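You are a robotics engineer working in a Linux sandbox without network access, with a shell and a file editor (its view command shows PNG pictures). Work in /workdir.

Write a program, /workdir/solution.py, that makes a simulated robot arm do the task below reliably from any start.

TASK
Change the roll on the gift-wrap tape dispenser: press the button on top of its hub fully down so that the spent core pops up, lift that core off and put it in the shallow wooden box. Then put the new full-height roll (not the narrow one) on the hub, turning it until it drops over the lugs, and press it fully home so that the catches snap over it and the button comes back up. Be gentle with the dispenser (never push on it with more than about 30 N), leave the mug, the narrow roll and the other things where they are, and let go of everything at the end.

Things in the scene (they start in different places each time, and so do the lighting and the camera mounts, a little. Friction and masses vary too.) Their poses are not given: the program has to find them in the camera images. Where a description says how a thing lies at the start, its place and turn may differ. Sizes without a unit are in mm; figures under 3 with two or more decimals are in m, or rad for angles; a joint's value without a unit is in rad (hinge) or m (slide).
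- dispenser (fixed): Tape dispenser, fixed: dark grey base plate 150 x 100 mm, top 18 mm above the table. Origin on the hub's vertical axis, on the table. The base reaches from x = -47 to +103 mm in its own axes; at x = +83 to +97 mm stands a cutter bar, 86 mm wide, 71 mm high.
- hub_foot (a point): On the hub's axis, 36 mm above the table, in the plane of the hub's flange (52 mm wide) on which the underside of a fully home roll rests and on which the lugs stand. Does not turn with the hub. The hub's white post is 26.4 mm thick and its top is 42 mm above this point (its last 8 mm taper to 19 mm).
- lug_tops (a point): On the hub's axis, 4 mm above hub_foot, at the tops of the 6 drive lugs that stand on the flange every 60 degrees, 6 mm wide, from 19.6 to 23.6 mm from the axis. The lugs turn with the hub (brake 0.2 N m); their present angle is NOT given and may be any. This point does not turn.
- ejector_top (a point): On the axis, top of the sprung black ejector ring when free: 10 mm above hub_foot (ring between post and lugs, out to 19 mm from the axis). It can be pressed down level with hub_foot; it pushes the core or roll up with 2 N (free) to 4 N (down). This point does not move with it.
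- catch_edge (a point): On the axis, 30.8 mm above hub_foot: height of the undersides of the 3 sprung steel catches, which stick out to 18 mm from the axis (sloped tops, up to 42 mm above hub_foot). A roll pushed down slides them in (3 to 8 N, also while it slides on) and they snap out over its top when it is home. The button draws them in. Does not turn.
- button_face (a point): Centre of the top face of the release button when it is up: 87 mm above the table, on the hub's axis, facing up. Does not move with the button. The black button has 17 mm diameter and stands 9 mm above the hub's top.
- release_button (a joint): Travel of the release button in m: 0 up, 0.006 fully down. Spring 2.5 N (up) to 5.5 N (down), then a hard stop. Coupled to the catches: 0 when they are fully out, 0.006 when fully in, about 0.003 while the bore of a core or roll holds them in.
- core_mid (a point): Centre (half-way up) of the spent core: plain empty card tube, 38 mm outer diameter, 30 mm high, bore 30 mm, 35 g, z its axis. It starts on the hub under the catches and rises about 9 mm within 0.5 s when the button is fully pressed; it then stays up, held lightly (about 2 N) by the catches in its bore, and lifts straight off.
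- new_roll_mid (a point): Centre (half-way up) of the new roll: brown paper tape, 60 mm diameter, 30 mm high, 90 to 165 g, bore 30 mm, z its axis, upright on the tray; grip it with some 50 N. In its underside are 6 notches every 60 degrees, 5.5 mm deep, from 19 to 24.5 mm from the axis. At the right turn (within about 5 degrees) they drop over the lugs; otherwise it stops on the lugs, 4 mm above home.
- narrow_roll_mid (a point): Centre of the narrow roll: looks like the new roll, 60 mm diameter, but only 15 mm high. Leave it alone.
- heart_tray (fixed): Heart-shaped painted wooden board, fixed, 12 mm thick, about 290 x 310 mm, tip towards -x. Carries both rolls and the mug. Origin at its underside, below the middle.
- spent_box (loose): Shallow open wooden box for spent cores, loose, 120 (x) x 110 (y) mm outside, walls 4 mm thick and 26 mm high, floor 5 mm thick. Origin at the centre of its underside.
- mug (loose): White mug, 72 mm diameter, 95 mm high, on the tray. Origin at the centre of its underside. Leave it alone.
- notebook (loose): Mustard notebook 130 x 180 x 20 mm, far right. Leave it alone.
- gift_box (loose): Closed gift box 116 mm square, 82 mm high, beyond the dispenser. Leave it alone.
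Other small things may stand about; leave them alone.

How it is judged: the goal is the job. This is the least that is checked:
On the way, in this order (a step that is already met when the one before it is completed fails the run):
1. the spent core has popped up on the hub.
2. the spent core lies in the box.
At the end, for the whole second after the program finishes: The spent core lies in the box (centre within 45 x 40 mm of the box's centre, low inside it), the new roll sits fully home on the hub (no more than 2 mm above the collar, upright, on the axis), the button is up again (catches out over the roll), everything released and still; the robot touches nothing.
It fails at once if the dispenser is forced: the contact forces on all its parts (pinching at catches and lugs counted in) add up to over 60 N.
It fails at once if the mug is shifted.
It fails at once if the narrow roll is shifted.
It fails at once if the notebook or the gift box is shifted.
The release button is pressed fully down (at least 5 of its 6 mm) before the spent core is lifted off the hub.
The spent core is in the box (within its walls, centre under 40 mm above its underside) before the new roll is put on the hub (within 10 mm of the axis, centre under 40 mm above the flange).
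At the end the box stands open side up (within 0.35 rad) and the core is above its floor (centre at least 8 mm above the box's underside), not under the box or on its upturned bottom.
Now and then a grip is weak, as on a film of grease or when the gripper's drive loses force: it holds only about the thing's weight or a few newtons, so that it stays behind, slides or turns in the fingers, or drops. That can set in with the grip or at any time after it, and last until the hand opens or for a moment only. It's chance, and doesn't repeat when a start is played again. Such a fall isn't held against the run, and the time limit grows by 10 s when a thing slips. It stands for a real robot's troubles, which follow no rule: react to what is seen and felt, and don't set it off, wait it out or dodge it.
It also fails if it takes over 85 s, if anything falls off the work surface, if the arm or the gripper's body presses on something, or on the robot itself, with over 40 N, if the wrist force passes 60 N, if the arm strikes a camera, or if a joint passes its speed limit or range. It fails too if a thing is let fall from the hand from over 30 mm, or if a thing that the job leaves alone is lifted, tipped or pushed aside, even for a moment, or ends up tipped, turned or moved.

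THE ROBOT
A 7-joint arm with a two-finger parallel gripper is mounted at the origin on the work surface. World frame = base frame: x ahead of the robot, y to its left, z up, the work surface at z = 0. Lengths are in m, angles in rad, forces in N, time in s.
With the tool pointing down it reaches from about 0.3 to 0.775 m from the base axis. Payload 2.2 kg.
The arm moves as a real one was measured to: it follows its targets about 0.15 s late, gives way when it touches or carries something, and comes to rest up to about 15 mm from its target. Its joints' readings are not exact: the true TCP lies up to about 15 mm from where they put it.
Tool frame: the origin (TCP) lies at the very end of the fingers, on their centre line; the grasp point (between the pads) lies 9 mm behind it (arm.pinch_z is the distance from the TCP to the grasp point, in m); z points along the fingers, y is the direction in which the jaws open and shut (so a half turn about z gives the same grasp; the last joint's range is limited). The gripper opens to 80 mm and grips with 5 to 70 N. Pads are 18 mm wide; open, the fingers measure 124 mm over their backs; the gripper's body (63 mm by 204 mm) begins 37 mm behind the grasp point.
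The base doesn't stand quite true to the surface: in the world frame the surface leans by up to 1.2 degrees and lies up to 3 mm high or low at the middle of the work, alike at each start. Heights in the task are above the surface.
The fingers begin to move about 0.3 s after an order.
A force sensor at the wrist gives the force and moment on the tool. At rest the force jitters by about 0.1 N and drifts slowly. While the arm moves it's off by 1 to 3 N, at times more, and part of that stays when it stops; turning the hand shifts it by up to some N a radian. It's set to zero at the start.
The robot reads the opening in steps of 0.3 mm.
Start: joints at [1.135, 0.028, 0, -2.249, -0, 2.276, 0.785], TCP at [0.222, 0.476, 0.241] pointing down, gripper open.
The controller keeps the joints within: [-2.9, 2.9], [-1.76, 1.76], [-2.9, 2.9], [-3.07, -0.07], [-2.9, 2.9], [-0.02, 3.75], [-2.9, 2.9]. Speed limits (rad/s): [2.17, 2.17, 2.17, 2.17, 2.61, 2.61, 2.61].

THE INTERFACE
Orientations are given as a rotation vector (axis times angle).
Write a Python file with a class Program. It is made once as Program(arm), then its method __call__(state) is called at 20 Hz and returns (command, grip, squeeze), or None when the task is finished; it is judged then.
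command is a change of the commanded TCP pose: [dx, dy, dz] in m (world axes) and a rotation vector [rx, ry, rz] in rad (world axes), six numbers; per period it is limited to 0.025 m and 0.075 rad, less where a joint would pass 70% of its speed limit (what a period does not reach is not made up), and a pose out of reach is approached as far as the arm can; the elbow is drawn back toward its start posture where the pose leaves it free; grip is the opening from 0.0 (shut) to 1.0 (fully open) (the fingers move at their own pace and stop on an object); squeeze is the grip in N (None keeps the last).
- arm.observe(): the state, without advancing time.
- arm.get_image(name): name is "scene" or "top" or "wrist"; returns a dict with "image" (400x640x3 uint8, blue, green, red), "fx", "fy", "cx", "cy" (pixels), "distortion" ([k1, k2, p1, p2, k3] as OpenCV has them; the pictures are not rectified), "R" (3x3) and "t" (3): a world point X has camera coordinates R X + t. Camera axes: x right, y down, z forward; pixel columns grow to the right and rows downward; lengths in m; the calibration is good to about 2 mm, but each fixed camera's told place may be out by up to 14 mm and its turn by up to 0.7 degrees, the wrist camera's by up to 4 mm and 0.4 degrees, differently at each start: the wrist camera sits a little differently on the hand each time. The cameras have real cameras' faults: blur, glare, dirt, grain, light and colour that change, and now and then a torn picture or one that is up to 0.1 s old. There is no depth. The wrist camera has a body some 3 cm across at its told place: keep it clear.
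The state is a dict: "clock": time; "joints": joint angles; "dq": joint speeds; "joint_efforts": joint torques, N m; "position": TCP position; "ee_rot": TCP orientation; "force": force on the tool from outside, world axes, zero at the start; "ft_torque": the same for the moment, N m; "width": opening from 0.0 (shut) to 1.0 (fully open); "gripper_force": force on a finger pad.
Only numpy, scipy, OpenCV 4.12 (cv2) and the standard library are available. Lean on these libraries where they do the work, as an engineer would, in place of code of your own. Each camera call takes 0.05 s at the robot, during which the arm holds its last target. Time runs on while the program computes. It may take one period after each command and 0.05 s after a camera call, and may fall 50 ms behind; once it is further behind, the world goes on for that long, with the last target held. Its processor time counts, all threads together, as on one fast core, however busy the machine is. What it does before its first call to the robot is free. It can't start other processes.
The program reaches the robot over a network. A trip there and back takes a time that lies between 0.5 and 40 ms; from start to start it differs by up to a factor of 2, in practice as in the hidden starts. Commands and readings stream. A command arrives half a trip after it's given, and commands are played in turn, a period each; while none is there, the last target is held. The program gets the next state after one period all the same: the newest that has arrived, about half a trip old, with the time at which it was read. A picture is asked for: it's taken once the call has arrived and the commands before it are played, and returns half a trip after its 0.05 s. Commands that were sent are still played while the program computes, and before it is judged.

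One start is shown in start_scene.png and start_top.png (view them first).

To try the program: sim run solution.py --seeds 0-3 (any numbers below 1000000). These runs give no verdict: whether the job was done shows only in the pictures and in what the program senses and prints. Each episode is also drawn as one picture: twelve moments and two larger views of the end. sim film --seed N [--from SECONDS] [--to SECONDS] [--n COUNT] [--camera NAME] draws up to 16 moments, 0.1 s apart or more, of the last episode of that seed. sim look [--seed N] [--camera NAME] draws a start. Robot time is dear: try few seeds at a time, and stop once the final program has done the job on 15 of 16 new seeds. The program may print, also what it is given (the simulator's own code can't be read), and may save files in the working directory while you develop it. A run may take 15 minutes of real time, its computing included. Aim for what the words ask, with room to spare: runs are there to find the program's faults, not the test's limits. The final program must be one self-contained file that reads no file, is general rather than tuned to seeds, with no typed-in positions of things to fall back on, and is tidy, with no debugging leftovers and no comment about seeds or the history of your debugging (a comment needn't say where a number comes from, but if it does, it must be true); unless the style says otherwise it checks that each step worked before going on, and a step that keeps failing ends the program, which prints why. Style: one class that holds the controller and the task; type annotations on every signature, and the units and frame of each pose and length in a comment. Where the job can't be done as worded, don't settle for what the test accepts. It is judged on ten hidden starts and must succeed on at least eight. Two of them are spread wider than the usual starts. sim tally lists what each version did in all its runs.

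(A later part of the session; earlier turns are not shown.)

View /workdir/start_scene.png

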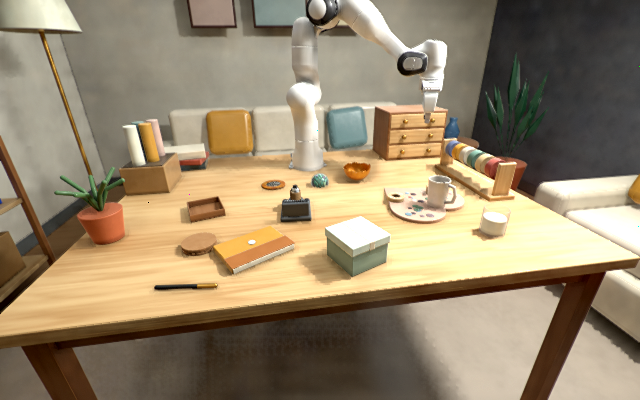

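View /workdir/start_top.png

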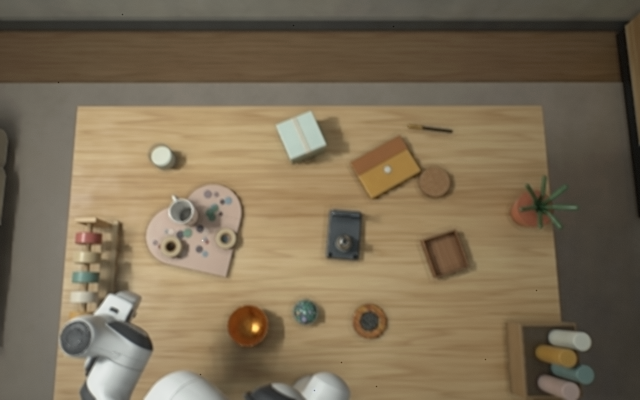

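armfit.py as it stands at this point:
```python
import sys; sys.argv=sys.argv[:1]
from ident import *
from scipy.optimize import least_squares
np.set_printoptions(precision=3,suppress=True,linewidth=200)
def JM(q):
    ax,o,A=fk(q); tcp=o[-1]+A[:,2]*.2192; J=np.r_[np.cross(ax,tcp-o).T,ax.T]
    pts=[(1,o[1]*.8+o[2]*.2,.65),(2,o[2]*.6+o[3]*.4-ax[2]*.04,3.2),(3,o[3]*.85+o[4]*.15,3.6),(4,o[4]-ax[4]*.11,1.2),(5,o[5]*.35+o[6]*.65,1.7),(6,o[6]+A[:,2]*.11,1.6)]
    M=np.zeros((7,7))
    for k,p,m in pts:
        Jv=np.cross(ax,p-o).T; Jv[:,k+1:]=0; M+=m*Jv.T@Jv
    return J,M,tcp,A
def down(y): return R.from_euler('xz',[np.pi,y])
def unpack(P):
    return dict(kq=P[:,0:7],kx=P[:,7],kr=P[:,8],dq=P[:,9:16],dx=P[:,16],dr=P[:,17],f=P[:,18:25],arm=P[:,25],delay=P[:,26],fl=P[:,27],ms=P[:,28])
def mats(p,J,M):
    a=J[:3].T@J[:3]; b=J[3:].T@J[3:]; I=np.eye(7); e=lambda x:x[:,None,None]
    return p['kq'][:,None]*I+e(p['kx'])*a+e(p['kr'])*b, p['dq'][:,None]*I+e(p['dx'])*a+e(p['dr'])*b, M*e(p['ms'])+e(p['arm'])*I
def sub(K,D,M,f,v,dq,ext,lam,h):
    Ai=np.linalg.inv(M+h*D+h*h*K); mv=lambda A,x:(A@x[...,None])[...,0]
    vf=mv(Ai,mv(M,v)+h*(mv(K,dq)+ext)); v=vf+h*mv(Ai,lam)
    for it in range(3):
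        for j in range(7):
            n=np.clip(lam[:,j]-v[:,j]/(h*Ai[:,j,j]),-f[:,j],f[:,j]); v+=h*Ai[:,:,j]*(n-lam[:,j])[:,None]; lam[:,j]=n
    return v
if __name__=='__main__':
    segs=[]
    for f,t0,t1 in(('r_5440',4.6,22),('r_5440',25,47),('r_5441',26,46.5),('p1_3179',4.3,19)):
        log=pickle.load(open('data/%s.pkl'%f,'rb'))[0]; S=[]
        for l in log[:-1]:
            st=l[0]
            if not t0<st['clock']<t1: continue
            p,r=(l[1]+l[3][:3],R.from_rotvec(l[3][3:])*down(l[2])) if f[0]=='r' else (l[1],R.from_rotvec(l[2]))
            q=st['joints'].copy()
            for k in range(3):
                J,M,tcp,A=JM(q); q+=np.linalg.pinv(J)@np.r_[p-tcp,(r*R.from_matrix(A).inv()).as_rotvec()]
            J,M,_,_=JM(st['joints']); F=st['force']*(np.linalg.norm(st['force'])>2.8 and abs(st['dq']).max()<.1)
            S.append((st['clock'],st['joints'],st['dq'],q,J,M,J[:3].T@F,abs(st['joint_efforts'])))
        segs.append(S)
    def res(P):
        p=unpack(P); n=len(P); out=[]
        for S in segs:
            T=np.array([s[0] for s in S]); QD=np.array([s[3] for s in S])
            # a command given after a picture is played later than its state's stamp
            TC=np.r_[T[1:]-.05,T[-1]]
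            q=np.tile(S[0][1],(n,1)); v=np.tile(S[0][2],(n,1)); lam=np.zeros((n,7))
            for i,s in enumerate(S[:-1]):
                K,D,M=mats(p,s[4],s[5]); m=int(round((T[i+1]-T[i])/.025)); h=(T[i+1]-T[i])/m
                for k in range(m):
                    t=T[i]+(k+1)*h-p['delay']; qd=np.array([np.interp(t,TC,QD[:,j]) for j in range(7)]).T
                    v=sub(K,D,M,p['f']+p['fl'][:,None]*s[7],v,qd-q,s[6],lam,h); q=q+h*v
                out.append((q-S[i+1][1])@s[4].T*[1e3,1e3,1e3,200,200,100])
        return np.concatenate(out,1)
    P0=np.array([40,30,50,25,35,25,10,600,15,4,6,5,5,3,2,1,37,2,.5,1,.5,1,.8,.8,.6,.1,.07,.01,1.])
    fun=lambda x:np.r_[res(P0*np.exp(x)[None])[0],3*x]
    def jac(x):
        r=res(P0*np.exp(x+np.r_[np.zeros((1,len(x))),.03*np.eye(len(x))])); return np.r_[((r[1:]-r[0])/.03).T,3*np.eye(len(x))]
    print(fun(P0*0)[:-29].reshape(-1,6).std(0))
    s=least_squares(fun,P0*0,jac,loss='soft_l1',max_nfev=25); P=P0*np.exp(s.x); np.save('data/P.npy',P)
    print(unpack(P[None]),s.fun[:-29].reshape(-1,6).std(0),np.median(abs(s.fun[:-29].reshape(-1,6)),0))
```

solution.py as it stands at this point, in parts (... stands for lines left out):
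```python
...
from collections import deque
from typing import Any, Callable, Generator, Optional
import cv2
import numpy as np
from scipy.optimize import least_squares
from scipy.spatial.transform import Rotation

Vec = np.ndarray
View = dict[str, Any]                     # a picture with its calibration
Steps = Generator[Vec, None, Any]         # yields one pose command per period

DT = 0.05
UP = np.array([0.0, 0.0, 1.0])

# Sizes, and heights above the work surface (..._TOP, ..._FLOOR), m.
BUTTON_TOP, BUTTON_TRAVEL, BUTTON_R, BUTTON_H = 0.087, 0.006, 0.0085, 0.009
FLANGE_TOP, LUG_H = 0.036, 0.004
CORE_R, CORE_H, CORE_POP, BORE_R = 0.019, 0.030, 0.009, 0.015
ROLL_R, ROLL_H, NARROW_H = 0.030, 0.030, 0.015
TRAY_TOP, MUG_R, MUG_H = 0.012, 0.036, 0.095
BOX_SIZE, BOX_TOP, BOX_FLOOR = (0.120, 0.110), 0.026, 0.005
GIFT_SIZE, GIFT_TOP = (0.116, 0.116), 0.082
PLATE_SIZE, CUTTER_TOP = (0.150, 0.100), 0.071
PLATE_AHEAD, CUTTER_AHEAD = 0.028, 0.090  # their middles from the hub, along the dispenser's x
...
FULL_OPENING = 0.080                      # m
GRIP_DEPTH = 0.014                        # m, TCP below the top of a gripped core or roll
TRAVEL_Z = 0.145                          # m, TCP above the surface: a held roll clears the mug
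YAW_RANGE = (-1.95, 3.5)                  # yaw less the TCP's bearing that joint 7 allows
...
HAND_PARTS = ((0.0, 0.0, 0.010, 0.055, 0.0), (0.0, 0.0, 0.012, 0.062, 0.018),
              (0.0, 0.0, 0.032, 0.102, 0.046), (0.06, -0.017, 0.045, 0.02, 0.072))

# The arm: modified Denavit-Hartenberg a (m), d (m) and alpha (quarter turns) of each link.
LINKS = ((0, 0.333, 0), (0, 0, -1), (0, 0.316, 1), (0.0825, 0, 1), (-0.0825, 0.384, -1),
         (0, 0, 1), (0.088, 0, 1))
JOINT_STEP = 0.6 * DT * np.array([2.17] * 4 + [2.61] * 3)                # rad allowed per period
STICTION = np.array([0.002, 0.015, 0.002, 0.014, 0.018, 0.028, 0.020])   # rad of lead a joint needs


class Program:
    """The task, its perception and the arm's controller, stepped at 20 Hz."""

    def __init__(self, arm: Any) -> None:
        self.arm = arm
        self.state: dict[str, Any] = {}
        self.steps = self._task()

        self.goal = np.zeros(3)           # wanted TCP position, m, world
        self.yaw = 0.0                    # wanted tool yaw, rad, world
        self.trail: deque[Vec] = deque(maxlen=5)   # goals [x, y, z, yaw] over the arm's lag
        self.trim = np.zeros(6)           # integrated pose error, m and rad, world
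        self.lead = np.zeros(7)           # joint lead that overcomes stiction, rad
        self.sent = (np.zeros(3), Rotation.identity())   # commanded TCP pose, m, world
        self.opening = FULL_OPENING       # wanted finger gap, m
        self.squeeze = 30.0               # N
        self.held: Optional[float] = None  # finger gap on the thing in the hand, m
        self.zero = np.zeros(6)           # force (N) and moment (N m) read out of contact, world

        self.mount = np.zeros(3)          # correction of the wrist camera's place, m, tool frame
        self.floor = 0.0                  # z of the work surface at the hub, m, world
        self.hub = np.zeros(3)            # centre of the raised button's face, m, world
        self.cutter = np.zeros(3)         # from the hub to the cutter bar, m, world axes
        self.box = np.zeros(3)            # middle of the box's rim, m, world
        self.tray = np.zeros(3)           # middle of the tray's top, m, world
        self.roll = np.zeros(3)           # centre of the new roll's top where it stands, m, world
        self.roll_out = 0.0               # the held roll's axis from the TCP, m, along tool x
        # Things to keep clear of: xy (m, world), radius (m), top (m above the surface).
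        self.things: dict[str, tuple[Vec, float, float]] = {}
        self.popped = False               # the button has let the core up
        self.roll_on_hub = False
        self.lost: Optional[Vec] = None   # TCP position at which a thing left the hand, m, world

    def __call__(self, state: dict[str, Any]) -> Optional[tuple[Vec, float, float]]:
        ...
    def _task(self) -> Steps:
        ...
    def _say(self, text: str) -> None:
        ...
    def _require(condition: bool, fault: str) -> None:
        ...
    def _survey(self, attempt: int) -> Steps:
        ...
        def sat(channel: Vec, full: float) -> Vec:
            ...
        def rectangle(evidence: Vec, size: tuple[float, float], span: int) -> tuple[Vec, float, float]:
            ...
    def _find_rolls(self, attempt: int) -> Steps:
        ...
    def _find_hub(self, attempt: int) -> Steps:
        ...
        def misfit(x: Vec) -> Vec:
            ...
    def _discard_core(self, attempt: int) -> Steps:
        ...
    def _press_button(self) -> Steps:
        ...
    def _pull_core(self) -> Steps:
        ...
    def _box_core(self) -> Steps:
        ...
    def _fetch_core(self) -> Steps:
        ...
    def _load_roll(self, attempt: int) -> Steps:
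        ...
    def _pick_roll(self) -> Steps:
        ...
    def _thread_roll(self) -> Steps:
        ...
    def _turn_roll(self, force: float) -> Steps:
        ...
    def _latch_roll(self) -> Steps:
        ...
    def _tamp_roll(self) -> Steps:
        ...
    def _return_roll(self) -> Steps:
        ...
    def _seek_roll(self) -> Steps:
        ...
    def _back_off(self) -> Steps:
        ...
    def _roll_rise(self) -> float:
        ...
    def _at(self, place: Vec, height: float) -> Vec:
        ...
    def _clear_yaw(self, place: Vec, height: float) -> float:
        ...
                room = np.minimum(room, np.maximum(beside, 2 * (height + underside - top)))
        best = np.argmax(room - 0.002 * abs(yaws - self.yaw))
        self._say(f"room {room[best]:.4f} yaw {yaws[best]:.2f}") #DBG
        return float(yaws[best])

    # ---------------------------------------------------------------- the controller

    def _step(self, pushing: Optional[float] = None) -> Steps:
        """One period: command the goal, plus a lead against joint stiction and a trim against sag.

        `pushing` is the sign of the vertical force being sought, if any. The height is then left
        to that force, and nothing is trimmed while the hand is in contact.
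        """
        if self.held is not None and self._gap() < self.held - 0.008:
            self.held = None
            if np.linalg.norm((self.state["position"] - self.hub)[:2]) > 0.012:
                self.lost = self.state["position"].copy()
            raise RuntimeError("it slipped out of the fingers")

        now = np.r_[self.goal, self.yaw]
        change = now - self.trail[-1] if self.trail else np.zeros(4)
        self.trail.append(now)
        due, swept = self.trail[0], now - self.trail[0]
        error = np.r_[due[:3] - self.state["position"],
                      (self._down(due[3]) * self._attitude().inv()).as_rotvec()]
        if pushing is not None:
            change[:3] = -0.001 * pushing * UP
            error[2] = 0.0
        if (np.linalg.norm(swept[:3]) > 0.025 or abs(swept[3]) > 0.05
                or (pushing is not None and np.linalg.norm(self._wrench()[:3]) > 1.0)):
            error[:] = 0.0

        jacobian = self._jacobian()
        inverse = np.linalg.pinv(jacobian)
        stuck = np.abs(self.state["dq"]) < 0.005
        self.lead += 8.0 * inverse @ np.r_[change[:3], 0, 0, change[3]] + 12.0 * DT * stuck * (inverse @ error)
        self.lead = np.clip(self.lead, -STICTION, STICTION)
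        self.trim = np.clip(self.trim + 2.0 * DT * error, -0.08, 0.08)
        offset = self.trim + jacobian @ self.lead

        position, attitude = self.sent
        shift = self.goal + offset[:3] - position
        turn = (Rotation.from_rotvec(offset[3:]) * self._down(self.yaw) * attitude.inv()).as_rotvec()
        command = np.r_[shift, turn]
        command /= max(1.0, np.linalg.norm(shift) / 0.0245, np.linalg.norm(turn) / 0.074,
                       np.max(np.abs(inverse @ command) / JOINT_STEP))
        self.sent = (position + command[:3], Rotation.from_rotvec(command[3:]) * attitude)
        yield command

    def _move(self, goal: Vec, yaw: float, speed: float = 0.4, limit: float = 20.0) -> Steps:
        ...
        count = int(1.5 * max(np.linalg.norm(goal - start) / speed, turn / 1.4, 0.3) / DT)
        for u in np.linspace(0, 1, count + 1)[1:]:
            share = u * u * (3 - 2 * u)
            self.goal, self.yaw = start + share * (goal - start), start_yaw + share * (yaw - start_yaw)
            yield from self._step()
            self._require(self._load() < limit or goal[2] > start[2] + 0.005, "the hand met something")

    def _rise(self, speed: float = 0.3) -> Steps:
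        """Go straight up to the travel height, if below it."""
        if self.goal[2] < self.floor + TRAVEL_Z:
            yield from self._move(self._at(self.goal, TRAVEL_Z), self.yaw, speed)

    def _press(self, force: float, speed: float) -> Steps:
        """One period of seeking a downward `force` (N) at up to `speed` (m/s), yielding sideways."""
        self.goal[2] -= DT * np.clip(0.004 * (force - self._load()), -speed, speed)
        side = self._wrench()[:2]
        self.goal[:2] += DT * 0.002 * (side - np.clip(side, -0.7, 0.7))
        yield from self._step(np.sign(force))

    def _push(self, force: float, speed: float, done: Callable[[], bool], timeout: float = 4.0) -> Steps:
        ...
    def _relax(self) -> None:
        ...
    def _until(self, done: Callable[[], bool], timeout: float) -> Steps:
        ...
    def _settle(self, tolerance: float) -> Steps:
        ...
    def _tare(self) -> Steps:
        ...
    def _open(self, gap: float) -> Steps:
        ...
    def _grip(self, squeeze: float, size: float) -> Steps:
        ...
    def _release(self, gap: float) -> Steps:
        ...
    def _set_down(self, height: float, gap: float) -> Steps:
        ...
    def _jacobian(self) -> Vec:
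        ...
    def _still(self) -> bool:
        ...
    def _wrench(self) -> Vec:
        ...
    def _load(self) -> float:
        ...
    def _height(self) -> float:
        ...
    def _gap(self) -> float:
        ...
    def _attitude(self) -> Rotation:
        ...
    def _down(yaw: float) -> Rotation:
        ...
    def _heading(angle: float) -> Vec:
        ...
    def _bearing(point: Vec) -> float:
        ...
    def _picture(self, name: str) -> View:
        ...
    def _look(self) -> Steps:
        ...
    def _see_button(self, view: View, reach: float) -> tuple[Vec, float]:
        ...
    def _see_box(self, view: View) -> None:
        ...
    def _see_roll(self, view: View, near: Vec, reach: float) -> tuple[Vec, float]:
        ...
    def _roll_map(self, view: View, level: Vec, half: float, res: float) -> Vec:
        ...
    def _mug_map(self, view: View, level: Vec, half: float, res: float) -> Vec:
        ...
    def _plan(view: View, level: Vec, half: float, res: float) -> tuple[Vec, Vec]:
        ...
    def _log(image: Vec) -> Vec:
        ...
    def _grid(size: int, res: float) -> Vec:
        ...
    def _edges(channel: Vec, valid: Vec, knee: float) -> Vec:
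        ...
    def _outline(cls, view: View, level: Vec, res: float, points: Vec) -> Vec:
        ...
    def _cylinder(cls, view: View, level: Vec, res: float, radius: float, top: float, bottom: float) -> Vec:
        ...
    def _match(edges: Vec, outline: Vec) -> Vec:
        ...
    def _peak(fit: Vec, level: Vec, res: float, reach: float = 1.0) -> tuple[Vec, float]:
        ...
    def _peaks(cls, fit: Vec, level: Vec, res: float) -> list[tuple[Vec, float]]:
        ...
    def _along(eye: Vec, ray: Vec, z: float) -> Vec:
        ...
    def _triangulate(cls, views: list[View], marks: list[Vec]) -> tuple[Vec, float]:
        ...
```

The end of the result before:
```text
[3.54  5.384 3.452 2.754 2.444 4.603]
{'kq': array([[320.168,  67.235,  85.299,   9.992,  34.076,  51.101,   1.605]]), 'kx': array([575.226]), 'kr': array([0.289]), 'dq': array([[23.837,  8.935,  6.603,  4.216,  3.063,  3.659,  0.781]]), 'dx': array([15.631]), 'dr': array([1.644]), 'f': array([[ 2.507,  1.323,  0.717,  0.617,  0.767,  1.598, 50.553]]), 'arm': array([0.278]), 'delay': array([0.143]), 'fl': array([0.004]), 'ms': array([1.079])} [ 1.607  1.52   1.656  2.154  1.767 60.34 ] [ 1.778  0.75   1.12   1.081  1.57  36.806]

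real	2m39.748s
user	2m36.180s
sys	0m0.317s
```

```bash
cd /workdir; sed -i 's|    return J,M,tcp,A$|    return J,M,tcp,A@R.from_euler("z",-np.pi/4).as_matrix()|' armfit.py; time OMP_NUM_THREADS=1 python3 armfit.py
```

```text
[3.29  5.147 3.452 0.854 1.484 1.12 ]
{'kq': array([[57.305, 44.572, 69.057, 36.702, 65.718, 41.686, 18.597]]), 'kx': array([576.853]), 'kr': array([3.749]), 'dq': array([[6.875, 6.067, 6.817, 6.827, 3.659, 2.765, 1.35 ]]), 'dx': array([15.56]), 'dr': array([0.914]), 'f': array([[0.941, 0.353, 1.038, 0.957, 1.422, 1.439, 0.559]]), 'arm': array([0.195]), 'delay': array([0.145]), 'fl': array([0.014]), 'ms': array([1.087])} [1.505 1.339 1.054 0.57  0.937 0.502] [1.16  0.572 1.977 0.772 0.634 0.401]

real	2m9.095s
user	2m6.339s
sys	0m0.418s
```

```bash
cd /workdir; python3 - <<'E'
s=open('solution.py').read()
a=s.index("        jacobian = self._jacobian()\n        inverse"); b=s.index("        position, attitude = self.sent")
s=s[:a]+'''        jacobian = self._jacobian()
        inverse = np.linalg.pinv(jacobian)
        wanted = inverse @ (np.r_[change[:3], 0, 0, change[3]] + G[3] * DT * error)
        self.sliding = np.clip(self.sliding + wanted / G[0], -1.0, 1.0)
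        self.trim = np.clip(self.trim + DT * error * np.repeat(G[1:3], 3), -0.08, 0.08)
        stiffness = np.diag(JOINT_STIFFNESS) + jacobian.T @ np.diag(TOOL_STIFFNESS) @ jacobian
        offset = self.trim + jacobian @ np.linalg.solve(stiffness, G[4] * FRICTION * self.sliding)

'''+s[b:]
s=s.replace('''STICTION = np.array([0.002, 0.015, 0.002, 0.014, 0.018, 0.028, 0.020])   # rad of lead a joint needs
''','''# Its stiffness and friction, fitted to logged moves.
JOINT_STIFFNESS = np.array([57.0, 45.0, 69.0, 37.0, 66.0, 42.0, 19.0])   # N m/rad
TOOL_STIFFNESS = np.array([580.0] * 3 + [3.7] * 3)                       # N/m and N m/rad
FRICTION = np.array([0.94, 0.9, 1.05, 1.25, 1.4, 1.45, 0.56])            # N m
G = [0.002, 2.0, 1.0, 0.0, 0.9]
''').replace("self.lead = np.zeros(7)           # joint lead that overcomes stiction, rad","self.sliding = np.zeros(7)        # the way each joint is meant to turn, -1 to 1")
open('solution.py','w').write(s)
E
cat > toy.py <<'E'
from armfit import *
import solution as S
P=np.load('data/P.npy')
def run(G,fs,xy,dl=0,verbose=False):
    S.G[:]=G; Q=P.copy(); Q[18:25]*=fs; Q[27]*=fs; p=unpack(Q[None]); pr=S.Program(None); rec={}
    q=np.array([0,.3,0,-2.2,0,2.5,.785]); 
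    def ik(q,pos,r):
        for k in range(2):
            J,M,tcp,A=JM(q); q=q+np.linalg.pinv(J)@np.r_[pos-tcp,(r*R.from_matrix(A).inv()).as_rotvec()]
        return q
    x0=np.r_[xy[0]-.06,xy[1],.157]
    for k in range(4):q=ik(q,x0,down(0))
    err=lambda:np.linalg.norm((pr.state['position']-np.r_[xy,0])[:2])*1e3
    ph=['']
    def task():
        pr.goal=x0.copy(); pr.sent=(x0.copy(),down(0)); at=lambda z:np.r_[xy,z]; T=lambda:pr.state['clock']
        yield from pr._move(at(.132),0); yield from pr._until(lambda:False,.5)
        yield from pr._move(at(.132),1.57); yield from pr._until(lambda:False,.5)
        for z,z2 in((.1,.08),(.06,None),(.11,.06)):
            ph[0]='down'; yield from pr._move(at(z),1.57,.12); ph[0]=''; t=T(); yield from pr._settle(.002); rec.setdefault('ts',[]).append(T()-t)
            yield from pr._tare(); rec.setdefault('e',[]).append(np.linalg.norm(pr.goal-pr.state['position'])*1e3)
            if z2:
                ph[0]='push'; yield from pr._push(10,.03,lambda:pr._height()<z2); pr._relax()
                ph[0]='up'; yield from pr._move(at(z2+.015),1.57,.1); ph[0]=''; yield from pr._until(lambda:False,.9)
            else:
                ph[0]='up'; yield from pr._move(at(.145),1.57,.2); ph[0]=''
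                yield from pr._move(at(.145)+[0,.25,0],2.5); yield from pr._until(lambda:False,.5); yield from pr._move(at(.145),1.57,.3)
    pr.steps=task(); q=q[None]; v=q*0; lam=q*0; t=0; T=[-1]; QD=[q[0]]; cp,cr=x0.copy(),down(0)
    while True:
        J,M,tcp,A=JM(q[0]); r=pr(dict(clock=t,joints=q[0],dq=v[0],position=tcp,ee_rot=R.from_matrix(A).as_rotvec(),force=np.zeros(3),ft_torque=np.zeros(3),width=1))
        if r is None:break
        if ph[0]: rec.setdefault(ph[0],[]).append(err())
        if verbose: print(round(t,2),ph[0],np.round((tcp-np.r_[xy,0])*1e3,1),np.round((pr.goal-np.r_[xy,0])*1e3,1),pr.sliding.round(1))
        cp=cp+r[0][:3]; cr=R.from_rotvec(r[0][3:])*cr; T.append(t); QD.append(ik(q[0],cp,cr)); K,D,M=mats(p,J,M); W=np.array(QD[-8:])
        for k in (1,2):
            qd=np.array([np.interp(t+k*.025-p['delay'][0]-dl,T[-8:],W[:,j]) for j in range(7)])
            v=sub(K,D,M,p['f']+p['fl'][:,None]*np.array([0,40,0,22,0,2,0]),v,qd-q,0,lam,.025); q=q+.025*v
        t+=.05
    return [np.mean(rec['ts']),max(rec['e']),max(rec['down']),max(rec['push']),max(rec['up'])]
def ev(G): return G,np.array([run(G,fs,np.array(xy),dl) for fs,xy,dl in((1,(.5,0),0),(.75,(.65,.1),.02),(1.25,(.42,.1),0))])
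if __name__=='__main__':
    from multiprocessing import Pool
    Gs=[[.002,3,2,0,0]]+[[a,k,r,b,f] for a in(.001,.004) for k,r in((1,.5),(2,0),(2,1)) for b in(0,.5) for f in(.6,.85)]
    for G,r in Pool(4).imap(ev,Gs): print(G,r[0].round(1),r.max(0).round(1))
E
time OMP_NUM_THREADS=1 python3 toy.py
```

```text
[0.002, 3, 2, 0, 0] [1.3 2.2 9.5 3.9 8.6] [ 1.3  2.6 13.4  5.6  8.8]
[0.001, 1, 0.5, 0, 0.6] [1.3 2.6 5.7 1.5 6.6] [1.3 4.3 9.3 2.5 7.9]
[0.001, 1, 0.5, 0, 0.85] [1.4 5.2 5.5 2.3 5.3] [1.5 5.2 7.7 3.6 7.7]
[0.001, 1, 0.5, 0.5, 0.6] [0.9 1.6 6.  1.6 6.3] [0.9 1.8 9.4 1.8 8. ]
[0.001, 1, 0.5, 0.5, 0.85] [0.7 1.3 5.2 1.3 4.8] [1.  1.7 7.9 2.  6.5]
[0.001, 2, 0, 0, 0.6] [1.1 2.1 6.2 2.3 6.2] [1.2 2.1 8.8 2.7 7.9]
[0.001, 2, 0, 0, 0.85] [1.1 1.7 7.  3.4 5.9] [1.2 4.2 7.3 3.6 6.9]
[0.001, 2, 0, 0.5, 0.6] [1.1 2.3 5.7 3.2 4.7] [1.1 2.3 8.7 3.2 6.4]
[0.001, 2, 0, 0.5, 0.85] [1.2 1.2 6.2 0.8 3.8] [1.4 2.6 7.5 3.  5.1]
[0.001, 2, 1, 0, 0.6] [1.  2.1 6.2 2.3 6.6] [1.2 2.1 8.9 2.9 9.5]
[0.001, 2, 1, 0, 0.85] [1.  1.9 7.  3.  6.2] [1.2 4.3 7.3 3.5 7.2]
[0.001, 2, 1, 0.5, 0.6] [0.9 1.6 5.6 3.  4.8] [1.  2.5 8.9 3.  6.9]
[0.001, 2, 1, 0.5, 0.85] [1.2 1.2 6.2 1.4 3.8] [1.4 2.6 7.6 2.6 4.4]
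[0.004, 1, 0.5, 0, 0.6] [1.1 1.8 5.8 2.1 6.2] [1.1 2.4 9.6 2.2 7.3]
[0.004, 1, 0.5, 0, 0.85] [1.2 3.7 5.5 2.4 6.6] [1.3 4.6 8.2 2.9 7.8]
[0.004, 1, 0.5, 0.5, 0.6] [1.2 2.6 5.7 2.2 6. ] [1.3 2.6 9.5 2.2 8.9]
[0.004, 1, 0.5, 0.5, 0.85] [1.1 1.7 5.4 1.9 4.2] [1.4 2.2 7.8 2.4 6.8]
[0.004, 2, 0, 0, 0.6] [1.  1.5 6.2 2.2 6.8] [1.1 1.8 8.9 2.3 8.1]
[0.004, 2, 0, 0, 0.85] [1.  1.4 7.  2.4 6.2] [1.1 4.  7.3 2.8 7.6]
[0.004, 2, 0, 0.5, 0.6] [0.9 1.  6.1 2.2 6.3] [1.  2.3 8.7 2.2 7.8]
[0.004, 2, 0, 0.5, 0.85] [0.8 2.1 6.8 2.  4.1] [0.9 3.2 7.3 2.3 6.1]
[0.004, 2, 1, 0, 0.6] [1.  1.7 6.1 1.9 5. ] [1.2 1.9 8.9 2.8 8.9]
[0.004, 2, 1, 0, 0.85] [1.  1.8 6.9 2.3 5.7] [1.1 4.2 7.4 2.4 7.4]
[0.004, 2, 1, 0.5, 0.6] [0.9 1.7 6.  1.9 5.6] [1.1 2.7 8.8 2.4 7.2]
[0.004, 2, 1, 0.5, 0.85] [1.1 2.  6.8 2.1 5.2] [1.1 2.4 7.4 2.7 6.2]

real	1m4.415s
user	3m42.601s
sys	0m0.494s
```

```bash
cd /workdir; python3 - <<'E'
s=open('solution.py').read()
s=s.replace('''np.linalg.solve(stiffness, G[4] * FRICTION * self.sliding)''','''np.linalg.solve(stiffness, G[4] * FRICTION * self.sliding + G[5] * np.array([6.9,6.1,6.8,6.8,3.7,2.8,1.35]) * (inverse @ twist) / DT) - G[6]*twist/DT''')
s=s.replace('''        wanted = inverse @ (np.r_[change[:3], 0, 0, change[3]] + G[3] * DT * error)''','''        twist = np.r_[change[:3], 0, 0, change[3]]
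        wanted = inverse @ (twist + G[3] * DT * error)''').replace("due, swept = self.trail[0], now - self.trail[0]","due, swept = self.trail[max(0,len(self.trail)-G[7])], now - self.trail[0]").replace('maxlen=5','maxlen=7')
open('solution.py','w').write(s)
s=open('toy.py').read()
a=s.index('    Gs=');b=s.index('    for G,r')
s=s[:a]+"    Gs=[[a,k,r,b,.85,d,c,n] for a in(.002,) for k,r in((1,.5),(1.5,1)) for b in(.5,1) for d,c,n in((0,0,5),(0,0,6),(1,0,4),(1,0,5),(1,.04,5),(1,.04,6),(1,.08,6),(1,.08,7))]\n"+s[b:]
open('toy.py','w').write(s)
E
OMP_NUM_THREADS=1 python3 toy.py; python3 -c "
from toy import *
run([.002,1,.5,.5,.85,1,.04,5],1,np.array([.5,0]),0,True)" | sed -n '60,200p' | awk 'NR%2'
```

```text
[0.002, 1, 0.5, 0.5, 0.85, 0, 0, 5] [0.9 1.3 5.2 1.5 3.6] [1.1 2.  8.1 2.2 7.4]
[0.002, 1, 0.5, 0.5, 0.85, 0, 0, 6] [0.8 1.  5.3 1.5 3.6] [1.1 2.  8.  2.3 7.4]
[0.002, 1, 0.5, 0.5, 0.85, 1, 0, 4] [0.7 1.1 6.5 1.9 2.4] [1.1 1.8 6.9 2.2 4.1]
[0.002, 1, 0.5, 0.5, 0.85, 1, 0, 5] [0.7 1.1 6.5 1.9 2.4] [1.1 1.7 7.  2.2 4.2]
[0.002, 1, 0.5, 0.5, 0.85, 1, 0.04, 5] [0.8 1.  8.1 1.6 2.3] [ 1.2  2.2 10.4  2.3  3.6]
[0.002, 1, 0.5, 0.5, 0.85, 1, 0.04, 6] [0.7 1.1 8.  1.5 2.4] [ 1.1  1.8 10.2  2.3  3.7]
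[0.002, 1, 0.5, 0.5, 0.85, 1, 0.08, 6] [ 0.9  1.1 13.9  1.5  2.9] [ 1.2  1.6 16.7  2.4  4.1]
[0.002, 1, 0.5, 0.5, 0.85, 1, 0.08, 7] [ 0.9  1.1 13.7  1.3  2.4] [ 0.9  1.8 16.3  2.4  4.1]
[0.002, 1, 0.5, 1, 0.85, 0, 0, 5] [0.7 1.2 5.2 1.3 4.5] [0.9 2.  8.1 1.9 7.3]
[0.002, 1, 0.5, 1, 0.85, 0, 0, 6] [0.7 1.6 5.3 1.4 4.1] [0.9 2.1 8.2 1.9 7.2]
[0.002, 1, 0.5, 1, 0.85, 1, 0, 4] [0.7 1.5 6.3 1.3 2.2] [0.8 2.3 6.6 1.9 3.7]
[0.002, 1, 0.5, 1, 0.85, 1, 0, 5] [0.6 1.6 6.3 1.3 2.3] [1.2 1.6 6.5 1.9 3.8]
[0.002, 1, 0.5, 1, 0.85, 1, 0.04, 5] [0.7 1.6 8.1 1.5 2.1] [ 0.9  2.  10.6  2.5  3. ]
[0.002, 1, 0.5, 1, 0.85, 1, 0.04, 6] [0.7 1.5 8.1 1.2 2.2] [ 0.8  2.3 10.5  2.4  3.2]
[0.002, 1, 0.5, 1, 0.85, 1, 0.08, 6] [ 0.8  1.8 14.   1.5  2. ] [ 1.   1.8 16.8  2.5  3.4]
[0.002, 1, 0.5, 1, 0.85, 1, 0.08, 7] [ 0.7  1.7 13.8  1.5  2.1] [ 0.8  2.1 16.4  2.3  3.4]
[0.002, 1.5, 1, 0.5, 0.85, 0, 0, 5] [0.8 1.5 6.1 1.7 3.4] [1.1 2.8 7.1 2.3 5.1]
[0.002, 1.5, 1, 0.5, 0.85, 0, 0, 6] [0.8 1.4 6.1 1.7 3.5] [1.1 2.4 7.  2.3 5.3]
[0.002, 1.5, 1, 0.5, 0.85, 1, 0, 4] [0.7 1.4 7.3 2.1 2.4] [1.  2.7 7.6 2.3 4.2]
[0.002, 1.5, 1, 0.5, 0.85, 1, 0, 5] [0.7 1.6 7.3 2.2 2.5] [0.9 2.8 7.6 2.3 4.2]
[0.002, 1.5, 1, 0.5, 0.85, 1, 0.04, 5] [0.8 1.3 7.2 1.6 2.6] [1.  2.  9.6 2.3 3.9]
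[0.002, 1.5, 1, 0.5, 0.85, 1, 0.04, 6] [0.7 1.3 7.1 1.4 2.8] [1.  1.5 9.5 2.4 3.9]
[0.002, 1.5, 1, 0.5, 0.85, 1, 0.08, 6] [ 0.8  1.4 13.1  1.7  3.4] [ 1.1  2.2 15.7  2.4  4.3]
[0.002, 1.5, 1, 0.5, 0.85, 1, 0.08, 7] [ 0.8  1.5 12.8  1.4  2.8] [ 0.8  1.8 15.4  2.6  4.6]
[0.002, 1.5, 1, 1, 0.85, 0, 0, 5] [0.7 1.9 5.9 1.6 4.1] [1.  2.2 7.5 1.9 6.4]
[0.002, 1.5, 1, 1, 0.85, 0, 0, 6] [0.7 1.9 6.  1.9 3.6] [1.3 1.9 7.4 1.9 6.5]
[0.002, 1.5, 1, 1, 0.85, 1, 0, 4] [1.1 1.  7.1 1.  2. ] [1.2 2.2 7.1 2.4 4. ]
[0.002, 1.5, 1, 1, 0.85, 1, 0, 5] [1.1 1.3 7.1 0.9 2. ] [1.3 1.9 7.1 2.  4.1]
[0.002, 1.5, 1, 1, 0.85, 1, 0.04, 5] [0.9 1.8 7.3 1.6 2.1] [ 1.3  2.  10.1  2.2  3.5]
[0.002, 1.5, 1, 1, 0.85, 1, 0.04, 6] [0.7 2.6 7.3 1.6 2.3] [ 1.3  2.6 10.2  2.2  3.8]
[0.002, 1.5, 1, 1, 0.85, 1, 0.08, 6] [ 0.9  1.7 13.2  1.7  2.4] [ 1.4  1.7 16.1  2.3  3. ]
[0.002, 1.5, 1, 1, 0.85, 1, 0.08, 7] [ 0.7  2.5 13.1  1.3  2.1] [ 0.9  2.5 15.8  1.9  3.7]
2.95  [ -0.   -1.6 133.9] [  0.   0. 132.] [-0.6  0.7  1.   1.  -1.  -0.9 -0.3]
3.05 down [ -0.   -1.5 133.9] [  0.    0.  130.6] [-0.5  1.   0.9  0.9 -1.   0.8  0.1]
3.15 down [ -0.   -1.2 133.9] [  0.    0.  121.9] [-0.1  1.   0.4  0.2 -1.   1.   1. ]
3.25 down [ -0.2  -0.9 132.8] [  0.    0.  110.1] [ 0.3  1.  -0.2 -0.7 -1.   1.   1. ]
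3.35 down [  0.4  -0.6 127.7] [  0.    0.  101.4] [ 0.6  1.  -0.7 -1.  -1.   1.   1. ]
3.45  [  0.3  -0.1 116.7] [  0.   0. 100.] [ 0.7  1.  -0.8 -1.  -1.   1.   1. ]
3.55  [ -1.2   0.3 103.8] [  0.   0. 100.] [ 0.7  1.  -0.8 -0.9 -1.   1.   1. ]
3.65  [-2.5  0.7 95.9] [  0.   0. 100.] [ 0.6  0.9 -0.8 -0.8 -0.9  1.   0.9]
3.75  [-2.5  0.7 94.8] [  0.   0. 100.] [ 0.6  0.7 -0.8 -0.7 -0.9  0.8  0.8]
3.85  [-2.1  0.7 95.6] [  0.   0. 100.] [ 0.5  0.5 -0.8 -0.6 -0.8  0.6  0.7]
3.95  [-1.4  0.7 97. ] [  0.   0. 100.] [ 0.5  0.3 -0.8 -0.6 -0.8  0.4  0.6]
4.05  [-0.9  0.6 98.2] [  0.   0. 100.] [ 0.5  0.3 -0.8 -0.5 -0.8  0.3  0.5]
4.15  [-0.5  0.6 99. ] [  0.   0. 100.] [ 0.4  0.2 -0.8 -0.4 -0.7  0.1  0.4]
4.25 push [-0.4  0.6 99.2] [ 0.   0.  98.5] [ 0.4  1.  -0.9 -0.2 -0.9  1.   0.5]
4.35 push [-0.4  0.6 99.3] [ 0.   0.  95.5] [ 0.5  1.  -1.  -0.  -1.   1.   0.7]
4.45 push [-0.4  0.6 99.3] [ 0.   0.  92.5] [ 0.6  1.  -1.   0.2 -1.   1.   0.9]
4.55 push [-0.7  0.6 98.6] [ 0.   0.  89.5] [ 0.7  1.  -1.   0.4 -1.   1.   1. ]
4.65 push [-1.1  0.7 96.4] [ 0.   0.  86.5] [ 0.9  1.  -1.   0.7 -1.   1.   1. ]
4.75 push [-1.4  0.7 93.1] [ 0.   0.  83.5] [ 1.   1.  -1.   0.9 -1.   1.   1. ]
4.85 push [-1.4  0.6 89.5] [ 0.   0.  80.5] [ 1.  1. -1.  1. -1.  1.  1.]
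4.95 push [-0.9  0.6 86.3] [ 0.   0.  77.5] [ 1.  1. -1.  1. -1.  1.  1.]
5.05 push [-0.4  0.5 83.2] [ 0.   0.  74.5] [ 1.  1. -1.  1. -1.  1.  1.]
5.15 push [-0.1  0.3 80.2] [ 0.   0.  71.5] [ 1.  1. -1.  1. -1.  1.  1.]
5.25 up [ 0.   0.1 77.2] [-0.   0.2 81.2] [ 0.8 -1.  -0.8  0.7 -0.6 -1.   0.7]
5.35 up [ 0.1  0.  75.3] [-0.   0.1 86.8] [ 0.2 -1.   0.  -0.3  0.6 -1.  -0.1]
5.45 up [ 0.9 -0.1 78.2] [-0.   0.  92.4] [-0.4 -1.   0.8 -1.   1.  -1.  -1. ]
5.55 up [ 1.6 -0.4 85.3] [ 0.  0. 95.] [-0.6 -1.   1.  -1.   1.  -1.  -1. ]
5.65  [ 2.2 -0.4 93.6] [ 0.  0. 95.] [-0.7 -1.   1.  -1.   1.  -1.  -1. ]
5.75  [ 2.2 -0.1 99.5] [ 0.  0. 95.] [-0.7 -0.9  1.  -1.   1.  -0.8 -1. ]
5.85  [  1.5  -0.  100.8] [ 0.  0. 95.] [-0.8 -0.6  1.  -1.   1.  -0.6 -1. ]
5.95  [ 0.1  0.  99.9] [ 0.  0. 95.] [-0.8 -0.3  1.  -1.   1.  -0.4 -1. ]
6.05  [-0.8  0.1 99.3] [ 0.  0. 95.] [-0.9  0.   1.  -0.9  1.  -0.1 -1. ]
6.15  [-1.   0.1 99.1] [ 0.  0. 95.] [-0.9  0.4  1.  -0.8  1.   0.1 -1. ]
6.25  [-1.2  0.1 98.7] [ 0.  0. 95.] [-1.   0.7  1.  -0.7  1.   0.3 -1. ]
6.35  [-1.6  0.1 97.8] [ 0.  0. 95.] [-1.   0.9  1.  -0.6  1.   0.5 -1. ]
6.45  [-2.1  0.2 96.8] [ 0.  0. 95.] [-1.   1.   1.  -0.5  1.   0.8 -1. ]
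6.55 down [-2.5  0.2 95.9] [ 0.   0.  89.5] [-0.6  1.   0.4 -0.  -0.1  1.  -0.3]
6.65 down [-1.9  0.3 95.3] [ 0.   0.  77.5] [ 0.2  1.  -0.9  1.  -1.   1.   1. ]
6.75 down [-0.4  0.4 92.4] [ 0.   0.  65.5] [ 1.  1. -1.  1. -1.  1.  1.]
6.85 down [ 0.6  0.2 83.8] [ 0.  0. 60.] [ 1.  1. -1.  1. -1.  1.  1.]
6.95  [ 0.2 -0.2 70.4] [ 0.  0. 60.] [ 1.  1. -1.  1. -1.  1.  1.]
7.05  [-1.  -0.2 58.7] [ 0.  0. 60.] [ 1.  1. -1.  1. -1.  1.  1.]
7.15  [-0.7 -0.2 54. ] [ 0.  0. 60.] [ 1.   0.6 -1.   0.9 -1.   0.8  1. ]
7.25  [ 1.1 -0.2 54.7] [ 0.  0. 60.] [ 1.   0.2 -1.   0.8 -1.   0.7  1. ]
7.35  [ 2.2 -0.  55.7] [ 0.  0. 60.] [ 1.  -0.2 -1.   0.5 -1.   0.5  1. ]
7.45  [ 2.8  0.1 56.8] [ 0.  0. 60.] [ 1.  -0.5 -1.   0.3 -1.   0.3  1. ]
7.55  [ 3.4  0.1 58. ] [ 0.  0. 60.] [ 1.  -0.8 -1.   0.1 -1.   0.2  1. ]
7.65  [ 4.   0.1 58.9] [ 0.  0. 60.] [ 1.  -1.  -1.  -0.2 -1.   0.   1. ]
7.75  [ 4.2  0.  59.6] [ 0.  0. 60.] [ 1.  -1.  -1.  -0.4 -1.  -0.2  1. ]
7.85  [ 3.7  0.  59.8] [ 0.  0. 60.] [ 1.  -1.  -1.  -0.6 -1.  -0.3  1. ]
7.95  [ 2.7  0.1 59.8] [ 0.  0. 60.] [ 1.  -1.  -1.  -0.7 -1.  -0.5  1. ]
8.05  [ 1.6  0.1 59.9] [ 0.  0. 60.] [ 1.  -1.  -1.  -0.8 -1.  -0.7  1. ]
8.15  [ 0.8  0.1 60.1] [ 0.  0. 60.] [ 1.  -1.  -1.  -0.8 -1.  -0.8  1. ]
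8.25 up [ 0.4  0.1 60.3] [ 0.   0.  66.3] [ 0.3 -1.  -0.1 -1.   0.2 -1.   0.2]
8.35 up [-0.2  0.1 60.6] [ 0.  0. 82.] [-1. -1.  1. -1.  1. -1. -1.]
8.45 up [-1.6 -0.1 63.9] [  0.    0.  102.5] [-1. -1.  1. -1.  1. -1. -1.]
8.55 up [-1.9 -0.  75.6] [  0.   0. 123.] [-1. -1.  1. -1.  1. -1. -1.]
8.65 up [-0.9 -0.1 96.4] [  0.    0.  138.7] [-1. -1.  1. -1.  1. -1. -1.]
8.75 up [ -0.3  -0.2 121.2] [  0.   0. 145.] [-1.  -1.   1.  -0.9  1.  -1.  -1. ]
8.85  [ -0.5  -0.4 142.6] [  0.    7.7 145. ] [ 1.  -0.8  1.  -1.  -0.1 -0.9 -1. ]
8.95  [ -0.8  -0.5 154.1] [  0.   28.6 145. ] [ 1.  -0.8  1.  -1.  -1.  -0.8 -1. ]
9.05  [ -1.9   3.7 154.5] [  0.  59. 145.] [ 1.  -0.5  1.  -0.8 -1.  -0.7 -1. ]
9.15  [ -3.9  19.3 151.4] [  0.   95.6 145. ] [ 1.  1.  1.  1. -1. -1. -1.]
9.25  [ -6.4  47.9 148.8] [  0.  134.9 145. ] [ 1.  1.  1.  1. -1. -1. -1.]
9.35  [ -6.   85.6 148.5] [  0.  173.2 145. ] [ 1.  1.  1.  1. -1. -1. -1.]
9.45  [ -4.2 127.2 149. ] [  0.  207.2 145. ] [ 1.  1.  1.  1. -1. -1. -1.]
9.55  [ -4.  167.9 148.8] [  0.  233.3 145. ] [ 1.  1.  1.  1. -1. -1. -1.]
9.65  [ -4.2 204.1 148.1] [  0. 248. 145.] [ 1.  1.  1.  1. -1. -1. -1.]
9.75  [ -4.1 232.7 147.1] [  0. 250. 145.] [ 1.  1.  1.  1. -1. -1. -1.]
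9.85  [ -3.7 250.4 145.8] [  0. 250. 145.] [ 1.  1.  1.  1. -1. -1. -1.]
9.95  [ -3.1 255.4 144.7] [  0. 250. 145.] [ 0.9  1.   0.9  1.  -1.  -1.  -1. ]
```

```bash
cd /workdir; python3 - <<'E'
s=open('solution.py').read()
a=s.index("    def _step("); b=s.index("    def _rise(")
s=s[:a]+'''    def _step(self, rate: Vec = STILL, spurt: Vec = STILL, pushing: bool = False) -> Steps:
        """One period: command the goal, led against the joints' friction and trimmed against sag.

        `rate` and `spurt` are the intended speed and acceleration of [x, y, z, yaw] (m, rad, s; world).
        While `pushing`, the height is left to the force loop and nothing is trimmed in contact.
        """
        if self.held is not None and self._gap() < self.held - 0.008:
            self.held = None
            if np.linalg.norm((self.state["position"] - self.hub)[:2]) > 0.012:
                self.lost = self.state["position"].copy()
            raise RuntimeError("it slipped out of the fingers")

        self.trail.append(np.r_[self.goal, self.yaw])
        due, swept = self.trail[max(0,len(self.trail)-G[7])], self.trail[-1] - self.trail[0]
        error = np.r_[due[:3] - self.state["position"],
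                      (self._down(due[3]) * self._attitude().inv()).as_rotvec()]
        error[2] *= not pushing
        if (np.linalg.norm(swept[:3]) > 0.025 or abs(swept[3]) > 0.05
                or (pushing and np.linalg.norm(self._wrench()[:3]) > 1.0)):
            error[:] = 0.0

        jacobian = self._jacobian()
        inverse = np.linalg.pinv(jacobian)
        speeds = inverse[:, [0, 1, 2, 5]] @ rate
        self.sliding = np.clip(self.sliding + DT * (speeds + G[3] * inverse @ error) / G[0], -1.0, 1.0)
        self.trim = np.clip(self.trim + DT * error * np.repeat(G[1:3], 3), -0.08, 0.08)
        torques = G[4] * FRICTION * self.sliding + G[5] * DAMPING * speeds + G[6] * jacobian[:3].T @ spurt[:3]
        stiffness = np.diag(JOINT_STIFFNESS) + jacobian.T @ np.diag(TOOL_STIFFNESS) @ jacobian
        offset = self.trim + jacobian @ np.linalg.solve(stiffness, torques)

        position, attitude = self.sent
        shift = self.goal + offset[:3] - position
        turn = (Rotation.from_rotvec(offset[3:]) * self._down(self.yaw) * attitude.inv()).as_rotvec()
        command = np.r_[shift, turn]
        command /= max(1.0, np.linalg.norm(shift) / 0.0245, np.linalg.norm(turn) / 0.074,
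                       np.max(np.abs(inverse @ command) / JOINT_STEP))
        self.sent = (position + command[:3], Rotation.from_rotvec(command[3:]) * attitude)
        yield command

    def _move(self, goal: Vec, yaw: float, speed: float = 0.4, limit: float = 20.0) -> Steps:
        """Go straight to `goal` (m, world) and `yaw` at up to `speed` (m/s), meeting under `limit` N."""
        start = np.r_[self.goal, self.yaw]
        way = np.r_[goal, yaw] - start
        length, swing = np.linalg.norm(way[:3]), self._bearing(goal) - self._bearing(start)
        turn = max(abs(way[3]), abs(way[3] - swing), 1.2 * abs(swing))
        count = round(max(1.6 * length / speed, 1.2 * turn, G[8] * length ** (1 / 3), 0.2) / DT)
        duration = count * DT
        for u in np.linspace(0, 1, count + 1)[1:]:
            now = start + way * u ** 3 * (10 - 15 * u + 6 * u * u)
            self.goal, self.yaw = now[:3], now[3]
            yield from self._step(way * 30 * (u - u * u) ** 2 / duration,
                                  way * 60 * (u - u * u) * (1 - 2 * u) / duration ** 2)
            self._require(self._load() < limit or way[2] > 0.005, "the hand met something")

'''+s[b:]
s=s.replace("yield from self._step(np.sign(force))","yield from self._step(np.array([0.0, 0.0, -np.sign(force) * speed, 0.0]), pushing=True)")
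s=s.replace("G = [","DAMPING = np.array([6.9, 6.1, 6.8, 6.8, 3.7, 2.8, 1.35])                  # N m s/rad\nG = [").replace("UP = np.array([0.0, 0.0, 1.0])\n","UP = np.array([0.0, 0.0, 1.0])\nSTILL = np.zeros(4)\n").replace('maxlen=7','maxlen=6')
open('solution.py','w').write(s)
s=open('toy.py').read()
a=s.index('    Gs=');b=s.index('    for G,r')
s=s[:a]+"    Gs=[[.002,k,r,b,.85,d,c,n,T] for k,r,b in((1,.5,.7),) for d,n in((0,6),(.6,5),(1,5),(1,4)) for c in (0,3,6) for T in (1.8,2.3)]\n"+s[b:]
s=s.replace("    return [np.mean","    return [t,max(rec['o']),np.mean").replace("        if verbose","        rec.setdefault('o',[]).append(max(0,(pr.goal[2]-tcp[2])*1e3) if ph[0]=='' and abs(pr.goal[2]-.06)<1e-6 else 0)\n        if verbose").replace("1.57,.12)","1.57,.2)")
open('toy.py','w').write(s)
E
OMP_NUM_THREADS=1 python3 toy.py
```

```text
[0.002, 1, 0.5, 0.7, 0.85, 0, 0, 6, 1.8] [17.2  3.7  0.7  1.5  4.5  1.4  4.3] [17.2  5.1  0.7  1.7  4.9  2.1  7.3]
[0.002, 1, 0.5, 0.7, 0.85, 0, 0, 6, 2.3] [19.1  2.4  0.8  1.2  3.6  1.3  3.9] [19.1  3.6  0.8  1.7  4.4  1.3  6.7]
[0.002, 1, 0.5, 0.7, 0.85, 0, 3, 6, 1.8] [16.7  2.3  0.5  2.   2.7  1.3  5.3] [17.3  3.3  0.7  2.   3.6  1.3  6.2]
[0.002, 1, 0.5, 0.7, 0.85, 0, 3, 6, 2.3] [17.6  1.3  0.3  1.9  1.9  1.7  4.7] [18.2  2.3  0.5  1.9  3.8  1.7  5.9]
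[0.002, 1, 0.5, 0.7, 0.85, 0, 6, 6, 1.8] [16.4  1.3  0.4  1.7  4.2  1.1  5.3] [17.   2.3  0.6  2.1  6.6  1.6  6. ]
[0.002, 1, 0.5, 0.7, 0.85, 0, 6, 6, 2.3] [17.3  0.7  0.2  1.6  3.8  1.8  4.5] [17.4  1.6  0.3  1.9  5.9  1.8  5.2]
[0.002, 1, 0.5, 0.7, 0.85, 0.6, 0, 5, 1.8] [17.   4.9  0.6  1.1  4.6  1.4  2.7] [17.4  6.3  0.7  1.8  4.8  2.   4.7]
[0.002, 1, 0.5, 0.7, 0.85, 0.6, 0, 5, 2.3] [18.9  3.5  0.7  1.5  3.4  1.5  2.6] [18.9  4.6  0.7  1.7  4.3  1.5  4.6]
[0.002, 1, 0.5, 0.7, 0.85, 0.6, 3, 5, 1.8] [17.6  3.3  0.8  1.   2.2  1.2  2.6] [17.6  4.3  0.8  1.6  3.1  1.2  4.7]
[0.002, 1, 0.5, 0.7, 0.85, 0.6, 3, 5, 2.3] [18.2  2.4  0.5  2.   2.3  1.   2.7] [19.1  3.2  0.8  2.   3.1  1.2  4.4]
[0.002, 1, 0.5, 0.7, 0.85, 0.6, 6, 5, 1.8] [17.5  2.   0.8  1.6  4.   0.8  3.8] [17.5  3.1  0.8  2.6  5.7  1.4  4.9]
[0.002, 1, 0.5, 0.7, 0.85, 0.6, 6, 5, 2.3] [17.6  1.4  0.3  1.3  3.5  1.   3. ] [17.6  2.4  0.3  2.4  5.2  1.5  4. ]
[0.002, 1, 0.5, 0.7, 0.85, 1, 0, 5, 1.8] [16.8  5.2  0.6  1.1  5.2  1.4  2.4] [17.7  6.3  0.9  2.   5.2  2.2  3.7]
[0.002, 1, 0.5, 0.7, 0.85, 1, 0, 5, 2.3] [18.5  3.8  0.6  1.2  3.9  1.4  2.3] [18.5  4.5  0.6  1.9  4.1  1.4  3.6]
[0.002, 1, 0.5, 0.7, 0.85, 1, 3, 5, 1.8] [17.3  3.3  0.7  1.2  2.7  1.4  2.4] [17.3  4.   0.7  1.8  3.   1.4  3.5]
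[0.002, 1, 0.5, 0.7, 0.85, 1, 3, 5, 2.3] [18.5  2.2  0.6  1.6  1.7  1.2  2.6] [18.5  2.9  0.6  1.7  2.6  1.5  3.2]
[0.002, 1, 0.5, 0.7, 0.85, 1, 6, 5, 1.8] [15.5  1.5  0.2  1.9  3.8  1.3  2.5] [16.1  2.6  0.3  2.1  4.8  1.9  4.2]
[0.002, 1, 0.5, 0.7, 0.85, 1, 6, 5, 2.3] [16.9  0.6  0.1  1.9  3.3  1.9  2.7] [17.2  1.8  0.2  2.1  4.4  1.9  3.2]
[0.002, 1, 0.5, 0.7, 0.85, 1, 0, 4, 1.8] [17.   6.7  0.7  1.5  5.1  1.5  2.3] [18.3  7.9  1.1  1.7  5.1  2.2  3.4]
[0.002, 1, 0.5, 0.7, 0.85, 1, 0, 4, 2.3] [18.3  4.8  0.6  1.7  3.7  1.7  2.2] [18.8  6.   0.7  1.7  4.2  1.7  3.6]
[0.002, 1, 0.5, 0.7, 0.85, 1, 3, 4, 1.8] [17.1  4.5  0.7  1.4  2.6  1.5  2.2] [17.5  5.7  0.8  1.6  3.   1.5  3.5]
[0.002, 1, 0.5, 0.7, 0.85, 1, 3, 4, 2.3] [18.6  3.4  0.7  1.4  1.7  1.4  2.5] [19.3  4.5  0.9  1.4  2.6  1.5  3.3]
[0.002, 1, 0.5, 0.7, 0.85, 1, 6, 4, 1.8] [17.6  3.   0.9  1.2  3.9  1.3  2.5] [17.6  4.3  0.9  1.7  4.9  1.5  4.2]
[0.002, 1, 0.5, 0.7, 0.85, 1, 6, 4, 2.3] [17.9  2.3  0.5  2.3  3.4  1.   2.5] [19.3  3.7  0.9  3.   4.5  1.7  3.8]
```

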